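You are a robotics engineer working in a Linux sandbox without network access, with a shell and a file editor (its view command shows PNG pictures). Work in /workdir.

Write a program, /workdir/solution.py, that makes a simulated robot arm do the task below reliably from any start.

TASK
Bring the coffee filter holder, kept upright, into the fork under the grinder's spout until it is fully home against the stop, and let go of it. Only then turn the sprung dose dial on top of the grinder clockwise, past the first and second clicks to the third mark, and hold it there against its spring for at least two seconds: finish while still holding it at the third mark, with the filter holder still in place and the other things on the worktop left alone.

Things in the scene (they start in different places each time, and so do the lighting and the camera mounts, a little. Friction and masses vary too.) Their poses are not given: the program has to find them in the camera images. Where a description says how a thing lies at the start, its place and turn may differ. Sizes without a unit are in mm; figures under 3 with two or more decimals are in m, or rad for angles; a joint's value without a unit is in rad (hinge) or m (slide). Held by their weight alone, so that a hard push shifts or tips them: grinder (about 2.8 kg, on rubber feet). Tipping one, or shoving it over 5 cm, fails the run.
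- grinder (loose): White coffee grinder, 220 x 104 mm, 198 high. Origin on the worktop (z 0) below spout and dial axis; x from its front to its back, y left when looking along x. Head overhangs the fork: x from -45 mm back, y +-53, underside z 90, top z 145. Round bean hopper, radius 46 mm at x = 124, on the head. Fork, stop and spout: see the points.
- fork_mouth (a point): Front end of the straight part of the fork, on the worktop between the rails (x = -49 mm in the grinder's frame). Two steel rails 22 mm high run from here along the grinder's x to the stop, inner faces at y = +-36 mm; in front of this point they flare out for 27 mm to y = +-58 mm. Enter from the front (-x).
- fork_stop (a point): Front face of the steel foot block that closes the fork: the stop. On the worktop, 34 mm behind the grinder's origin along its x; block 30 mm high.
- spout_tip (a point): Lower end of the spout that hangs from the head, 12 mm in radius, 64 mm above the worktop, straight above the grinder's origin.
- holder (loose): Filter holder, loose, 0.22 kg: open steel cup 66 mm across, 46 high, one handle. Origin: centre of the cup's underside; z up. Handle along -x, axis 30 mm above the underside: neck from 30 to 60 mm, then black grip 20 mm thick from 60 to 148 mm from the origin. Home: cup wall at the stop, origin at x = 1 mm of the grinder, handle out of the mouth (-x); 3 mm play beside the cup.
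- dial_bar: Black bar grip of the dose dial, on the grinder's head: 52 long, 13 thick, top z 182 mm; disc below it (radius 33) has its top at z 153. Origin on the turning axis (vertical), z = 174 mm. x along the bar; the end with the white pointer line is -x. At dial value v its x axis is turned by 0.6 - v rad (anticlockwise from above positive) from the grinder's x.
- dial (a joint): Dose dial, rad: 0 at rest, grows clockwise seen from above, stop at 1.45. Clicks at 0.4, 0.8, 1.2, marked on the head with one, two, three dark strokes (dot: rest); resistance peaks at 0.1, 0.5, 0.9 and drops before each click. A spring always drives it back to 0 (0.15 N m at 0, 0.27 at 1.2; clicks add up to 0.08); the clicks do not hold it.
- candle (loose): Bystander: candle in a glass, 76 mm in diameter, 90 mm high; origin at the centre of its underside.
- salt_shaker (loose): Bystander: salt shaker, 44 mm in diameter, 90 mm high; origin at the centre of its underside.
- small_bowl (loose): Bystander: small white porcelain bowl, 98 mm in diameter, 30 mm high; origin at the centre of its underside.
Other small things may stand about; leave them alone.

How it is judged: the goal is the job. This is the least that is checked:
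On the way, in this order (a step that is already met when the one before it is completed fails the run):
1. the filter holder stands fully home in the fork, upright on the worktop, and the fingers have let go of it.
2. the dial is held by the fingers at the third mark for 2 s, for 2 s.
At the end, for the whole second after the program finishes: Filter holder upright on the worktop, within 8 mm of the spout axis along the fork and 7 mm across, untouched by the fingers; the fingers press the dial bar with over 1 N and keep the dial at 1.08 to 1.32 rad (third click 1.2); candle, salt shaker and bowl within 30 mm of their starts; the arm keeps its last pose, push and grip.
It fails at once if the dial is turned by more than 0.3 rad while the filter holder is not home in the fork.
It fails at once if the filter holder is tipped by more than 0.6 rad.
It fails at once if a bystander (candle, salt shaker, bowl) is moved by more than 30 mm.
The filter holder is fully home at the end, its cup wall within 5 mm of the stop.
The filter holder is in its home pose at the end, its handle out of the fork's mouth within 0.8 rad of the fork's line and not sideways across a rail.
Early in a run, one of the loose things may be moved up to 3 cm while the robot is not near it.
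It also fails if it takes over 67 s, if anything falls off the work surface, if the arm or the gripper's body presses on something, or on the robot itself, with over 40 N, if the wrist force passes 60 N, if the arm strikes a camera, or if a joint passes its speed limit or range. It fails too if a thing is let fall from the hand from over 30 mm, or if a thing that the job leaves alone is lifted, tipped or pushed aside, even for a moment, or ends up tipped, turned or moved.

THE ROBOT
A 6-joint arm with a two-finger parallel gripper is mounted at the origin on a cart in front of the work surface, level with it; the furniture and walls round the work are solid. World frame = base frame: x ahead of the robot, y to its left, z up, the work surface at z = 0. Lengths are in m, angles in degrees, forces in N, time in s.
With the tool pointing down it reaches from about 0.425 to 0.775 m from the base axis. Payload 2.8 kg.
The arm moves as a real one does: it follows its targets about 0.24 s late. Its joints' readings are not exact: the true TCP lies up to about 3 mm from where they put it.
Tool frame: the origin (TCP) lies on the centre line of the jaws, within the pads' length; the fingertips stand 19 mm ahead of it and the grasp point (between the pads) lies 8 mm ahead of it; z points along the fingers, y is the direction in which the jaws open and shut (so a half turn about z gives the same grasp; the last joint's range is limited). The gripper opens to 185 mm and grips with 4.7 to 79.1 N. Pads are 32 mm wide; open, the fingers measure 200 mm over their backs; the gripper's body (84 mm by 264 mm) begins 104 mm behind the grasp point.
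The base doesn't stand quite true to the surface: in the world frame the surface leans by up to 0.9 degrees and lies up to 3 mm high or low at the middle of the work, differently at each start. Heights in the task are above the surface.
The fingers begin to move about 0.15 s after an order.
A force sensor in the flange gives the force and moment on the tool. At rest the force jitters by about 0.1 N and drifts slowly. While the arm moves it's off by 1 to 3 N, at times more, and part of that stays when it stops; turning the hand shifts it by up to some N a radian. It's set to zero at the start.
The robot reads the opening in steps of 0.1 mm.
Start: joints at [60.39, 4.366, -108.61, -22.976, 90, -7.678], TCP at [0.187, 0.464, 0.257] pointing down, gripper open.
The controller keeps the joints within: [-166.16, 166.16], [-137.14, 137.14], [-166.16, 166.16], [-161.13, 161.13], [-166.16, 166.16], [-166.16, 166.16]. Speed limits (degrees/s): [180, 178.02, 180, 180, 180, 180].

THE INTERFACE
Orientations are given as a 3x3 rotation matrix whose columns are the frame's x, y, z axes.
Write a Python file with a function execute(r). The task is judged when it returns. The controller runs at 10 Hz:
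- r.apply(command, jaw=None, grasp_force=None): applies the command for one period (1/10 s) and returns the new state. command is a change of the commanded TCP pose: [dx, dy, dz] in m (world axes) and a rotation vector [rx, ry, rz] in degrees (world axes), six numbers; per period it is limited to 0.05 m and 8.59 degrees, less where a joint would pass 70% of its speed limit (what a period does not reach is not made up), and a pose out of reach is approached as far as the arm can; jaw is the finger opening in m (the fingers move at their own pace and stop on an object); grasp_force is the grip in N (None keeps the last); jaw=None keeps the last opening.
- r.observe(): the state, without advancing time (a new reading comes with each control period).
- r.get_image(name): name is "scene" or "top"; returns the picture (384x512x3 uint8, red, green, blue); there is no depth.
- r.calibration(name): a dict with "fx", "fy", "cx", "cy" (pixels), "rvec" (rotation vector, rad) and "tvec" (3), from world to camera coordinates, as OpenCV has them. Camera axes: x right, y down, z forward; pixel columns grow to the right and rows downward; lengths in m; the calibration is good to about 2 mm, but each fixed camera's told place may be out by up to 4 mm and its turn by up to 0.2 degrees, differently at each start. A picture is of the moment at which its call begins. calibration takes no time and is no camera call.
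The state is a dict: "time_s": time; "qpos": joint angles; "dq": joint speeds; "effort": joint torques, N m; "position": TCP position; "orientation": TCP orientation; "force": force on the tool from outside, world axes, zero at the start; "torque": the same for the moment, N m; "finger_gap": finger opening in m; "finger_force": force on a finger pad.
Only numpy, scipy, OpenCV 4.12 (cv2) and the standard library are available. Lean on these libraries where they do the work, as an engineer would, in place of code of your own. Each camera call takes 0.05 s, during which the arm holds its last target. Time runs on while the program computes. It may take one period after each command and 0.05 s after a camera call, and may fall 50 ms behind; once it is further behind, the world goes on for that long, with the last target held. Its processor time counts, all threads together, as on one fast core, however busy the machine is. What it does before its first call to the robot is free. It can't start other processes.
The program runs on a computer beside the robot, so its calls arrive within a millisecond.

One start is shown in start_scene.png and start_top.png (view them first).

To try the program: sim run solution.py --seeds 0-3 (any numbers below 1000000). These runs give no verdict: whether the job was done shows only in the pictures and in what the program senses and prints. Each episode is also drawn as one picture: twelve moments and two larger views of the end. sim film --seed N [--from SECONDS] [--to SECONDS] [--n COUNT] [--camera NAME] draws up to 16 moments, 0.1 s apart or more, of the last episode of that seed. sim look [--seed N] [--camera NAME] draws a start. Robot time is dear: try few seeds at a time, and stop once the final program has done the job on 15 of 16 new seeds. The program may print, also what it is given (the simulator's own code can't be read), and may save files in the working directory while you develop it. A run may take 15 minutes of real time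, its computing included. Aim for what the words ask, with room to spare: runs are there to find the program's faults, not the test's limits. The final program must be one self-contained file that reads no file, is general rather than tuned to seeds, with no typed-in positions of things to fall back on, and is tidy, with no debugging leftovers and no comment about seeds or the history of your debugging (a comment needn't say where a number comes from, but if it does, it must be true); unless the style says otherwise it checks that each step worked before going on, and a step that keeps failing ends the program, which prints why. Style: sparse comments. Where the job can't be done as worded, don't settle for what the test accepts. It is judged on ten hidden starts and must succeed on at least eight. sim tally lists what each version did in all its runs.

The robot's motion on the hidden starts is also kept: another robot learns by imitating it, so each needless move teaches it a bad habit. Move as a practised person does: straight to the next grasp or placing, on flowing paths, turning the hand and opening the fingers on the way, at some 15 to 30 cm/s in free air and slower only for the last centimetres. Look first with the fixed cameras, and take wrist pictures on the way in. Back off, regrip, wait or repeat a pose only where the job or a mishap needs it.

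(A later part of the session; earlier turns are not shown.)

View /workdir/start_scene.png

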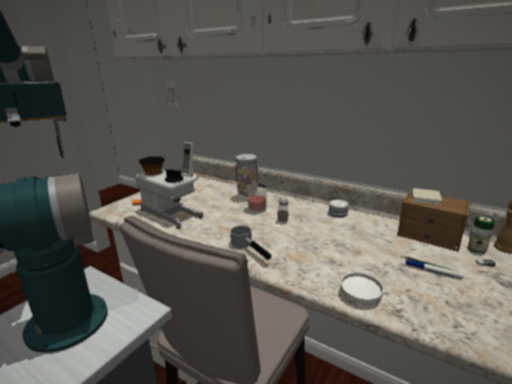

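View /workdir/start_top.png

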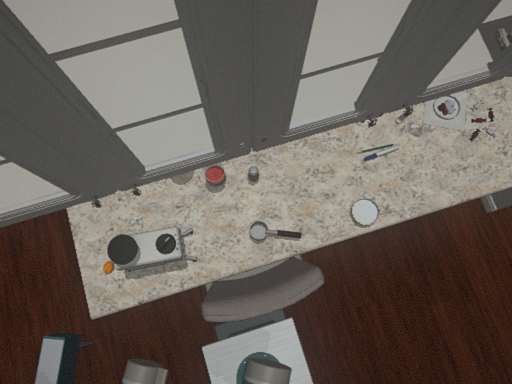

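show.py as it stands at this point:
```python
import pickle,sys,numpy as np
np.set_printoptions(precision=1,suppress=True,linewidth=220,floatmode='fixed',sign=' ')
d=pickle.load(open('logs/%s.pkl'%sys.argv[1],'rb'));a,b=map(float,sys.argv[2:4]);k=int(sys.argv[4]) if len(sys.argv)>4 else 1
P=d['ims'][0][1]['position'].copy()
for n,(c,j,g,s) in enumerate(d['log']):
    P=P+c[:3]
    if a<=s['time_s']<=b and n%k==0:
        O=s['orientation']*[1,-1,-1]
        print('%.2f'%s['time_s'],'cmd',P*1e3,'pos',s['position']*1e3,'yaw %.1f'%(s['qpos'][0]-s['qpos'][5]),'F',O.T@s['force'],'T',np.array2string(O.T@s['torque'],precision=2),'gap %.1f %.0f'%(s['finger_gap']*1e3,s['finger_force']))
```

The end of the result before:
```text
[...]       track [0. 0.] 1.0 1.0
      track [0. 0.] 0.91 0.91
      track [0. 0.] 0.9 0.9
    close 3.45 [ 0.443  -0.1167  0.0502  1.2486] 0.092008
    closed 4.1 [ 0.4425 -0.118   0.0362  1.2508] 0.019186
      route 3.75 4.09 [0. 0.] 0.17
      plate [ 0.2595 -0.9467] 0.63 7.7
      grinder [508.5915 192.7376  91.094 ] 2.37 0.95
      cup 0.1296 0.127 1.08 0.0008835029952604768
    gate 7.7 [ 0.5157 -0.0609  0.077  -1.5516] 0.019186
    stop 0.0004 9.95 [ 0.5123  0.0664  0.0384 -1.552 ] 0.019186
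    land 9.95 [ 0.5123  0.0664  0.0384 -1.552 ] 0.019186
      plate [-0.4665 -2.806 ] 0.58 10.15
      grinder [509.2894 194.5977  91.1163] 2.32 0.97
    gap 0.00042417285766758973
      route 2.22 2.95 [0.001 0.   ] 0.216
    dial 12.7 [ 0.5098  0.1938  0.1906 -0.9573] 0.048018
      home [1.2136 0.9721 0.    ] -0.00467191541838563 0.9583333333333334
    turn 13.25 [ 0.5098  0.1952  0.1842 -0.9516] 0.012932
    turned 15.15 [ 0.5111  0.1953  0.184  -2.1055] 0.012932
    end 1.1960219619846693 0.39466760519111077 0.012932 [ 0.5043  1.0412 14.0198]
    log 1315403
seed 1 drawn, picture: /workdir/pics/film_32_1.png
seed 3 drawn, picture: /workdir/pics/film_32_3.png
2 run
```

```bash
cd /workdir; python3 show.py 1372923 3.9 5.4; echo; python3 show.py 1372923 7.0 16.2; echo; python3 show.py 1315403 12.6 16 2
```

View /workdir/pics/film_32_3.png

```text
3.95 cmd [ 435.8 -269.9   35.1] pos [ 437.0 -267.5   56.5] yaw -58.8 F [-9.8 -6.8 -1.6] T [-0.08  0.01 -0.16] gap 92.0 0
4.05 cmd [ 435.8 -269.9   35.0] pos [ 436.2 -269.0   46.5] yaw -59.1 F [-10.2  -5.7  -0.7] T [-0.08  0.03 -0.14] gap 92.0 0
4.20 cmd [ 435.8 -269.9   35.0] pos [ 436.3 -269.6   39.7] yaw -59.2 F [-9.3 -6.2 -0.2] T [-0.06  0.02 -0.15] gap 92.0 0
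4.30 cmd [ 435.8 -269.9   35.0] pos [ 436.4 -269.8   38.1] yaw -59.2 F [-10.4  -6.0   0.2] T [-0.06  0.03 -0.15] gap 87.9 0
4.40 cmd [ 435.8 -269.9   35.0] pos [ 436.4 -269.8   37.3] yaw -59.2 F [-10.4  -6.3  -0.1] T [-0.05  0.04 -0.16] gap 71.7 0
4.50 cmd [ 435.8 -269.9   35.0] pos [ 436.3 -269.7   36.7] yaw -59.3 F [-9.6 -6.0  0.2] T [-0.06  0.03 -0.15] gap 53.1 0
4.60 cmd [ 435.8 -269.9   35.0] pos [ 436.2 -269.6   36.3] yaw -59.3 F [-9.7 -5.9 -0.3] T [-0.07  0.03 -0.16] gap 34.3 0
4.70 cmd [ 435.8 -269.9   35.0] pos [ 436.1 -269.5   36.1] yaw -59.3 F [-8.4 -4.6 -0.1] T [ 0.28 -0.21  0.01] gap 19.2 60
4.80 cmd [ 435.8 -269.9   36.1] pos [ 436.1 -269.6   36.0] yaw -59.3 F [-10.8  -5.3   1.1] T [-0.04  0.12 -0.12] gap 19.2 60
4.90 cmd [ 435.8 -269.8   42.5] pos [ 436.1 -269.6   36.0] yaw -59.3 F [-10.6  -5.9   1.3] T [-0.04  0.10 -0.14] gap 19.2 60
5.00 cmd [ 436.3 -269.1   54.7] pos [ 435.5 -269.1   36.4] yaw -59.3 F [-9.0 -6.5 -1.1] T [ 0.00 -0.10 -0.13] gap 19.2 60
5.10 cmd [ 437.8 -266.6   68.2] pos [ 433.4 -267.4   40.3] yaw -59.1 F [-10.2  -4.6  -3.7] T [-0.05  0.25 -0.14] gap 19.2 60
5.20 cmd [ 440.6 -262.2   77.2] pos [ 432.7 -266.9   49.9] yaw -57.9 F [-10.2  -5.5  -3.2] T [-0.11  0.28 -0.15] gap 19.2 60
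5.30 cmd [ 444.4 -256.2   79.9] pos [ 434.4 -266.1   61.5] yaw -55.2 F [-9.6 -6.5 -1.8] T [-0.14  0.21 -0.16] gap 19.2 60
5.40 cmd [ 448.5 -249.8   80.0] pos [ 437.3 -263.0   70.6] yaw -50.6 F [-9.0 -5.8 -1.6] T [-0.11  0.22 -0.14] gap 19.2 60

7.00 cmd [ 513.7 -146.6   77.2] pos [ 502.0 -162.8   81.1] yaw 71.2 F [ 0.4 -0.4 -2.5] T [ 0.02  0.24 -0.01] gap 19.2 60
7.10 cmd [ 516.6 -142.1   68.3] pos [ 506.2 -156.5   80.6] yaw 78.8 F [ 1.3 -0.1 -1.2] T [-0.02  0.20  0.01] gap 19.2 60
7.20 cmd [ 518.2 -139.6   55.8] pos [ 508.9 -150.4   76.4] yaw 85.7 F [ 1.8 -0.4 -2.2] T [ 0.05  0.19  0.02] gap 19.2 60
7.30 cmd [ 518.7 -138.7   46.3] pos [ 512.2 -146.0   69.5] yaw 91.0 F [ 1.8 -1.6 -3.2] T [ 0.01  0.20  0.03] gap 19.2 60
7.45 cmd [ 519.0 -138.0   38.1] pos [ 515.9 -142.5   56.5] yaw 95.8 F [ 3.1 -2.3 -2.4] T [ 0.01  0.21  0.01] gap 19.2 60
7.55 cmd [ 518.3 -137.1   35.9] pos [ 518.3 -141.6   50.2] yaw 97.5 F [ 1.7 -2.7 -2.2] T [-0.05  0.24 -0.03] gap 19.2 60
7.65 cmd [ 516.5 -134.4   39.1] pos [ 518.7 -139.9   43.8] yaw 98.5 F [ 1.5 -2.8 -2.8] T [-0.02  0.24 -0.03] gap 19.2 60
7.75 cmd [ 514.6 -128.5   42.3] pos [ 517.5 -137.5   40.1] yaw 99.0 F [ 1.4 -3.0 -2.2] T [ 0.02  0.26 -0.03] gap 19.2 60
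7.85 cmd [ 513.0 -119.1   43.0] pos [ 515.9 -133.8   39.1] yaw 99.1 F [ 2.7 -2.5 -3.1] T [ 0.02  0.27 -0.02] gap 19.2 60
7.95 cmd [ 511.2 -107.6   43.0] pos [ 514.4 -127.9   40.1] yaw 98.9 F [ 1.3 -3.7 -2.0] T [ 0.04  0.28 -0.05] gap 19.2 60
8.05 cmd [509.4 -95.8  43.0] pos [ 513.4 -119.6   42.2] yaw 98.8 F [ 3.1 -1.8 -2.7] T [ 0.02  0.28 -0.02] gap 19.2 60
8.15 cmd [507.6 -83.9  43.0] pos [ 512.0 -109.3   43.2] yaw 98.8 F [ 2.4 -2.9 -2.1] T [ 0.02  0.25 -0.02] gap 19.2 60
8.25 cmd [505.7 -71.9  43.0] pos [510.2 -98.0  43.4] yaw 98.7 F [ 2.9 -1.5 -2.5] T [ 0.01  0.21 -0.02] gap 19.2 60
8.35 cmd [503.8 -59.5  43.0] pos [508.4 -86.3  43.6] yaw 98.7 F [ 2.4 -1.3 -2.6] T [ 0.02  0.23  0.00] gap 19.2 60
8.45 cmd [501.9 -46.9  43.0] pos [506.6 -74.4  43.6] yaw 98.7 F [ 2.7 -3.4 -3.0] T [ 0.03  0.22 -0.03] gap 19.2 60
8.55 cmd [500.2 -35.8  43.0] pos [504.8 -62.3  43.7] yaw 98.7 F [ 3.1 -2.5 -1.8] T [ 0.00  0.21 -0.03] gap 19.2 60
8.65 cmd [499.0 -27.7  43.0] pos [502.9 -50.3  43.7] yaw 98.7 F [ 2.4 -2.7 -2.8] T [ 0.01  0.19 -0.02] gap 19.2 60
8.75 cmd [498.3 -23.2  43.0] pos [501.2 -39.6  43.7] yaw 98.7 F [ 3.3 -2.9 -2.4] T [-0.00  0.16 -0.03] gap 19.2 60
8.85 cmd [498.0 -21.3  43.0] pos [499.9 -31.3  43.7] yaw 98.7 F [ 3.1 -3.0 -2.1] T [ 0.01  0.16 -0.03] gap 19.2 60
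8.95 cmd [497.8 -20.1  43.0] pos [499.1 -25.9  43.8] yaw 98.7 F [ 3.2 -2.5 -3.3] T [ 0.02  0.19 -0.03] gap 19.2 60
9.05 cmd [497.6 -18.9  41.6] pos [498.6 -22.8  43.8] yaw 98.7 F [ 2.7 -3.4 -2.6] T [ 0.02  0.19 -0.02] gap 19.2 60
9.15 cmd [497.5 -17.7  40.2] pos [498.5 -20.9  43.8] yaw 98.7 F [ 1.8 -2.6 -1.8] T [ 0.17  0.22  0.02] gap 19.2 60
9.25 cmd [497.3 -16.5  38.8] pos [498.6 -19.5  44.1] yaw 98.7 F [ 2.6 -1.1 -2.1] T [ 0.54  0.30  0.16] gap 19.2 60
9.35 cmd [496.9 -15.4  37.4] pos [498.4 -18.2  43.2] yaw 98.7 F [ 2.5 -0.1 -1.6] T [ 0.61  0.24  0.22] gap 19.2 60
9.45 cmd [496.4 -14.2  36.0] pos [498.2 -17.3  41.4] yaw 98.7 F [-3.6 -0.9 -0.7] T [ 0.49  1.45  0.19] gap 19.2 60
9.55 cmd [496.6 -16.7  34.6] pos [498.1 -17.2  39.9] yaw 98.6 F [-5.5 -1.3 -0.3] T [ 0.48  2.07  0.23] gap 19.2 60
9.65 cmd [496.4 -16.7  33.2] pos [498.0 -17.3  38.6] yaw 98.6 F [-6.7 -1.3  0.2] T [ 0.44  2.20  0.19] gap 19.2 60
9.75 cmd [496.2 -16.8  31.8] pos [498.0 -17.3  37.3] yaw 98.6 F [-6.2 -0.9  0.8] T [ 0.42  2.20  0.22] gap 19.2 60
9.85 cmd [496.0 -16.8  30.4] pos [498.0 -17.3  36.0] yaw 98.6 F [-7.5 -0.5  1.3] T [ 0.44  2.30  0.21] gap 19.2 60
9.95 cmd [496.0 -16.8  34.5] pos [498.2 -17.3  35.0] yaw 98.6 F [-7.7 -0.1  4.4] T [ 0.71  2.09  0.29] gap 19.2 60
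10.05 cmd [496.0 -16.8  34.5] pos [498.3 -17.4  34.8] yaw 98.6 F [-7.9 -0.2  5.5] T [ 0.72  2.15  0.28] gap 19.2 60
10.20 cmd [496.0 -16.8  34.5] pos [497.6 -16.4  34.4] yaw 98.6 F [ 1.9 -3.7  0.2] T [-0.00  0.04 -0.04] gap 30.8 0
10.30 cmd [496.0 -16.8  34.5] pos [496.8 -16.2  34.4] yaw 98.6 F [ 2.5 -3.0 -0.4] T [ 0.01 -0.02 -0.03] gap 45.0 0
10.40 cmd [496.0 -16.8  35.2] pos [496.7 -16.2  34.9] yaw 98.6 F [ 2.6 -3.1  0.1] T [ 0.00  0.00 -0.03] gap 47.6 0
10.50 cmd [496.0 -16.8  39.8] pos [496.4 -16.2  35.3] yaw 98.7 F [ 2.9 -3.5  0.4] T [-0.01 -0.02 -0.05] gap 47.9 0
10.60 cmd [496.0 -16.8  50.8] pos [495.7 -16.0  36.4] yaw 98.7 F [ 2.7 -4.1 -1.1] T [-0.02  0.02 -0.04] gap 48.0 0
10.70 cmd [496.0 -16.8  68.2] pos [494.0 -15.6  40.3] yaw 98.7 F [ 2.7 -3.0 -0.8] T [-0.04 -0.00 -0.04] gap 48.0 0
10.80 cmd [496.0 -16.8  89.5] pos [492.2 -15.3  48.9] yaw 98.7 F [ 3.1 -2.4 -1.6] T [ 0.03 -0.01 -0.05] gap 48.0 0
10.90 cmd [496.0 -16.8 111.5] pos [492.5 -15.4  63.8] yaw 98.7 F [ 2.9 -2.7 -0.4] T [-0.01  0.02 -0.03] gap 48.0 0
11.00 cmd [496.0 -16.8 133.5] pos [493.3 -15.5  82.6] yaw 98.7 F [ 1.6 -2.7 -0.8] T [-0.02 -0.00 -0.05] gap 48.0 0
11.10 cmd [496.0 -16.8 155.5] pos [493.9 -15.6 103.4] yaw 98.7 F [ 2.7 -2.4 -0.7] T [-0.00  0.01 -0.03] gap 48.0 0
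11.20 cmd [496.0 -16.5 177.2] pos [494.3 -15.7 124.9] yaw 98.7 F [ 2.4 -2.0 -0.1] T [-0.01 -0.00 -0.01] gap 48.0 0
11.30 cmd [495.6 -12.8 195.8] pos [494.5 -15.7 146.5] yaw 98.7 F [ 3.6 -3.0 -0.2] T [-0.02 -0.02 -0.05] gap 48.0 0
11.40 cmd [494.4  -2.7 208.5] pos [494.7 -15.3 167.6] yaw 99.1 F [ 1.6 -2.5 -0.5] T [ 0.00  0.06 -0.03] gap 48.0 0
11.50 cmd [ 492.4   14.1  214.6] pos [494.5 -11.4 186.2] yaw 100.6 F [ 1.9 -2.6  0.4] T [ 0.00  0.08 -0.03] gap 48.0 0
11.60 cmd [ 489.9   35.0  215.9] pos [493.5  -2.4 200.1] yaw 103.7 F [ 2.5 -2.0 -0.1] T [ 0.02  0.09 -0.04] gap 48.0 0
11.70 cmd [ 487.4   55.6  213.1] pos [ 491.8   11.9  208.5] yaw 108.6 F [ 2.7 -2.9 -0.3] T [ 0.03  0.05 -0.04] gap 48.0 0
11.80 cmd [ 485.5   71.8  204.1] pos [ 489.6   29.8  211.8] yaw 114.6 F [ 3.3 -4.1 -0.1] T [ 0.05 -0.03 -0.06] gap 48.0 0
11.90 cmd [ 484.4   81.2  192.4] pos [ 488.2   48.0  212.1] yaw 120.7 F [ 4.1 -4.9  1.4] T [-0.00 -0.08 -0.06] gap 48.0 0
12.00 cmd [ 484.0   84.4  184.7] pos [ 487.6   63.5  208.6] yaw 125.9 F [ 2.0 -6.4  0.5] T [-0.05 -0.07 -0.07] gap 48.0 0
12.10 cmd [ 484.0   84.6  183.0] pos [ 485.5   74.1  199.7] yaw 129.4 F [ 3.5 -7.6 -1.7] T [-0.04 -0.08 -0.09] gap 48.0 0
12.20 cmd [ 484.0   84.6  183.0] pos [ 484.3   80.0  192.0] yaw 131.4 F [ 4.0 -6.8 -0.1] T [-0.04 -0.07 -0.08] gap 48.0 0
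12.30 cmd [ 484.0   84.6  183.0] pos [ 484.1   82.6  187.5] yaw 132.4 F [ 3.1 -6.9  0.9] T [-0.02 -0.04 -0.09] gap 48.0 0
12.45 cmd [ 484.0   84.6  183.0] pos [ 484.3   84.0  185.2] yaw 132.9 F [ 3.1 -6.3  0.9] T [-0.02 -0.05 -0.08] gap 48.0 0
12.55 cmd [ 484.0   84.6  183.0] pos [ 484.4   84.4  184.7] yaw 133.0 F [ 3.2 -6.6  1.0] T [-0.01 -0.07 -0.09] gap 43.9 0
12.65 cmd [ 484.0   84.6  183.0] pos [ 484.4   84.7  184.3] yaw 133.1 F [ 4.0 -6.9  1.3] T [-0.01 -0.05 -0.09] gap 27.7 0
12.75 cmd [ 484.0   84.6  183.0] pos [ 484.5   85.1  184.2] yaw 133.1 F [ 2.2 -7.0  0.3] T [-0.00  0.08  0.03] gap 12.9 25
12.85 cmd [ 484.0   84.6  183.0] pos [ 484.5   85.2  184.2] yaw 133.1 F [ 1.3 -8.4  1.5] T [-0.20  0.56  0.07] gap 12.9 25
12.95 cmd [ 484.1   84.5  183.0] pos [ 484.5   85.2  184.2] yaw 133.1 F [ 1.5 -8.0  1.8] T [-0.19  0.56  0.06] gap 12.9 25
13.05 cmd [ 484.2   84.5  183.0] pos [ 484.5   85.2  184.2] yaw 132.8 F [ 1.4 -7.7  1.6] T [-0.15  0.57  0.08] gap 12.9 25
13.15 cmd [ 484.2   84.4  183.0] pos [ 484.5   85.1  184.2] yaw 131.6 F [ 1.6 -7.2  2.2] T [-0.11  0.36  0.09] gap 12.9 25
13.25 cmd [ 484.3   84.4  183.0] pos [ 484.6   85.1  184.1] yaw 129.3 F [ 2.3 -8.1  5.8] T [ 0.07  0.20  0.15] gap 12.9 25
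13.35 cmd [ 484.3   84.4  183.0] pos [ 484.6   85.1  184.1] yaw 125.9 F [ 1.8 -5.0  6.3] T [ 0.41  0.09  0.29] gap 12.9 25
13.45 cmd [ 484.2   84.4  183.0] pos [ 484.5   85.0  184.1] yaw 121.7 F [ 3.1 -2.1  8.0] T [ 0.91 -0.18  0.23] gap 12.9 25
13.55 cmd [ 484.1   84.3  183.0] pos [ 484.5   85.0  184.1] yaw 117.0 F [ 4.2 -0.3  8.3] T [ 1.49 -0.25  0.16] gap 12.9 25
13.65 cmd [ 483.8   84.2  183.0] pos [ 484.5   84.9  184.1] yaw 112.2 F [ 3.9  1.9  9.0] T [ 1.92 -0.19  0.17] gap 12.9 25
13.75 cmd [ 483.3   84.0  183.0] pos [ 484.5   84.9  184.1] yaw 107.3 F [  3.4   4.5  11.6] T [ 2.39 -0.09  0.19] gap 12.9 25
13.85 cmd [ 482.7   83.9  183.0] pos [ 484.4   84.9  184.0] yaw 102.3 F [  3.3   6.2  15.8] T [ 2.52  0.01  0.38] gap 12.9 25
13.95 cmd [ 482.1   83.7  183.0] pos [ 484.3   84.9  183.9] yaw 97.3 F [  1.3   9.5  22.1] T [ 3.09  0.37  0.31] gap 12.9 25
14.05 cmd [ 481.3   83.5  183.0] pos [ 484.2   84.8  183.9] yaw 92.4 F [-0.2  8.7 24.6] T [ 3.01  0.58  0.27] gap 12.9 25
14.15 cmd [ 480.5   83.3  183.0] pos [ 483.8   84.8  184.0] yaw 87.4 F [-0.4  2.7 18.8] T [ 1.46  0.74  0.25] gap 12.9 25
14.25 cmd [ 480.1   83.1  183.0] pos [ 483.4   84.8  184.0] yaw 82.4 F [-0.2 -2.3 14.4] T [-0.18  0.35  0.40] gap 12.9 25
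14.35 cmd [ 480.1   83.1  183.0] pos [ 483.1   84.8  184.1] yaw 77.6 F [ 1.9 -6.4 10.2] T [-1.18 -0.06  0.38] gap 12.9 25
14.45 cmd [ 480.4   83.0  183.0] pos [ 482.8   84.8  184.1] yaw 73.1 F [ 3.6 -6.4  8.0] T [-1.54 -0.33  0.31] gap 12.9 25
14.55 cmd [ 480.8   83.0  183.0] pos [ 482.7   84.8  184.1] yaw 69.6 F [ 4.2 -6.5  8.5] T [-1.38 -0.51  0.27] gap 12.9 25
14.65 cmd [ 481.2   83.0  183.0] pos [ 482.7   84.8  184.1] yaw 67.2 F [ 3.7 -5.6  9.5] T [-1.22 -0.49  0.28] gap 12.9 25
14.75 cmd [ 481.5   83.0  183.0] pos [ 482.7   84.8  184.1] yaw 65.8 F [ 3.7 -5.3  9.3] T [-1.06 -0.49  0.26] gap 12.9 25
14.85 cmd [ 481.7   82.9  183.0] pos [ 482.7   84.8  184.1] yaw 65.1 F [ 4.4 -4.0  9.8] T [-0.95 -0.52  0.28] gap 12.9 25
14.95 cmd [ 482.0   82.9  183.0] pos [ 482.7   84.8  184.1] yaw 64.9 F [ 4.0 -3.6  9.6] T [-0.87 -0.52  0.28] gap 12.9 25
15.05 cmd [ 482.2   83.0  183.0] pos [ 482.7   84.8  184.1] yaw 64.7 F [ 3.9 -3.3  9.5] T [-0.87 -0.51  0.28] gap 12.9 25
15.15 cmd [ 482.4   83.0  183.0] pos [ 482.7   84.8  184.1] yaw 64.7 F [ 3.2 -3.7  9.5] T [-0.87 -0.51  0.29] gap 12.9 25
15.25 cmd [ 482.6   83.0  183.0] pos [ 482.7   84.8  184.1] yaw 64.7 F [ 3.7 -3.8  9.3] T [-0.87 -0.51  0.27] gap 12.9 25
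15.35 cmd [ 482.8   83.0  183.0] pos [ 482.7   84.8  184.1] yaw 64.6 F [ 3.6 -3.9  9.8] T [-0.87 -0.52  0.28] gap 12.9 25
15.45 cmd [ 483.0   83.0  183.0] pos [ 482.7   84.8  184.1] yaw 64.6 F [ 3.2 -4.1  9.6] T [-0.86 -0.50  0.28] gap 12.9 25
15.55 cmd [ 483.2   83.0  183.0] pos [ 482.7   84.8  184.1] yaw 64.6 F [ 3.3 -3.9  9.5] T [-0.87 -0.51  0.28] gap 12.9 25
15.65 cmd [ 483.4   83.0  183.0] pos [ 482.8   84.8  184.1] yaw 64.6 F [ 2.5 -2.2 11.0] T [-0.47 -0.29  0.27] gap 12.9 25
15.75 cmd [ 483.5   83.0  183.0] pos [ 482.9   84.8  184.0] yaw 64.6 F [  1.1   1.6  13.5] T [ 0.31  0.10  0.28] gap 12.9 25
15.85 cmd [ 483.5   83.0  183.0] pos [ 483.0   84.8  184.0] yaw 64.6 F [  0.4   3.1  15.0] T [ 0.76  0.29  0.30] gap 12.9 25
15.95 cmd [ 483.4   83.0  183.0] pos [ 483.1   84.8  184.0] yaw 64.6 F [-0.5  4.2 15.3] T [ 1.00  0.40  0.28] gap 12.9 25
16.05 cmd [ 483.2   83.0  183.0] pos [ 483.1   84.8  184.0] yaw 64.6 F [-0.2  4.2 15.4] T [ 1.01  0.43  0.30] gap 12.9 25
16.15 cmd [ 483.0   83.0  183.0] pos [ 483.1   84.8  184.0] yaw 64.6 F [-0.1  4.0 15.4] T [ 1.00  0.41  0.31] gap 12.9 25

12.70 cmd [ 509.3  194.6  183.0] pos [ 509.8  193.8  190.6] yaw -54.8 F [ 1.8 -3.3 -1.9] T [-0.06 -0.03 -0.01] gap 48.0 0
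12.95 cmd [ 509.3  194.6  183.0] pos [ 509.9  194.7  185.0] yaw -54.6 F [ 2.4 -2.3 -1.6] T [-0.05 -0.03 -0.02] gap 48.0 0
13.15 cmd [ 509.3  194.6  183.0] pos [ 509.7  194.9  184.3] yaw -54.5 F [ 2.3 -2.7 -1.4] T [-0.05 -0.03 -0.01] gap 27.7 0
13.35 cmd [ 509.4  194.6  183.0] pos [ 509.9  195.2  184.2] yaw -54.5 F [ 4.3 -0.8 -2.0] T [ 0.60 -0.53 -0.12] gap 12.9 25
13.55 cmd [ 509.7  194.6  183.0] pos [ 509.9  195.2  184.2] yaw -54.8 F [ 3.8 -0.4 -2.3] T [ 0.61 -0.52  0.15] gap 12.9 25
13.75 cmd [ 509.9  194.6  183.0] pos [ 509.9  195.2  184.1] yaw -58.4 F [ 3.9 -1.9  4.1] T [ 0.75 -0.38  0.20] gap 12.9 25
13.95 cmd [ 510.3  194.7  183.0] pos [ 510.0  195.3  184.1] yaw -66.0 F [ 3.0  1.3  4.7] T [ 1.07  0.06  0.27] gap 12.9 25
14.15 cmd [ 510.7  194.9  183.0] pos [ 510.2  195.3  184.1] yaw -75.4 F [ 2.4  1.1  8.3] T [ 1.16  0.16  0.20] gap 12.9 25
14.35 cmd [ 511.2  195.1  183.0] pos [ 510.4  195.4  184.0] yaw -85.3 F [ 3.4  0.6  9.6] T [ 0.67  0.37  0.38] gap 12.9 25
14.55 cmd [ 511.3  195.2  183.0] pos [ 510.8  195.4  184.0] yaw -95.4 F [ 6.4 -4.2 12.1] T [-0.37 -0.27  0.23] gap 12.9 25
14.75 cmd [ 511.2  195.1  183.0] pos [ 511.0  195.5  184.0] yaw -105.3 F [ 6.9 -2.2 11.5] T [-0.08 -0.54  0.44] gap 12.9 25
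14.95 cmd [ 511.2  195.0  183.0] pos [ 511.0  195.4  184.0] yaw -114.7 F [  7.1   1.0  10.7] T [ 0.61 -0.52  0.33] gap 12.9 25
15.15 cmd [ 511.4  194.8  183.0] pos [ 511.1  195.3  184.0] yaw -120.6 F [  5.3   3.7  10.5] T [ 1.06 -0.12  0.28] gap 12.9 25
15.35 cmd [ 511.7  194.5  183.0] pos [ 511.1  195.3  184.1] yaw -122.6 F [ 5.7  3.9  9.3] T [ 1.21 -0.05  0.28] gap 12.9 25
15.55 cmd [ 512.1  194.3  183.0] pos [ 511.3  195.3  184.0] yaw -123.0 F [  9.5   1.2  11.6] T [ 0.41 -0.98  0.28] gap 12.9 25
15.75 cmd [ 511.9  193.8  183.0] pos [ 511.3  195.3  184.0] yaw -123.1 F [ 10.0   0.4  12.9] T [ 0.13 -1.17  0.30] gap 12.9 25
15.95 cmd [ 511.7  193.4  183.0] pos [ 511.3  195.3  184.0] yaw -123.1 F [ 10.0   0.1  13.0] T [ 0.10 -1.15  0.30] gap 12.9 25
```

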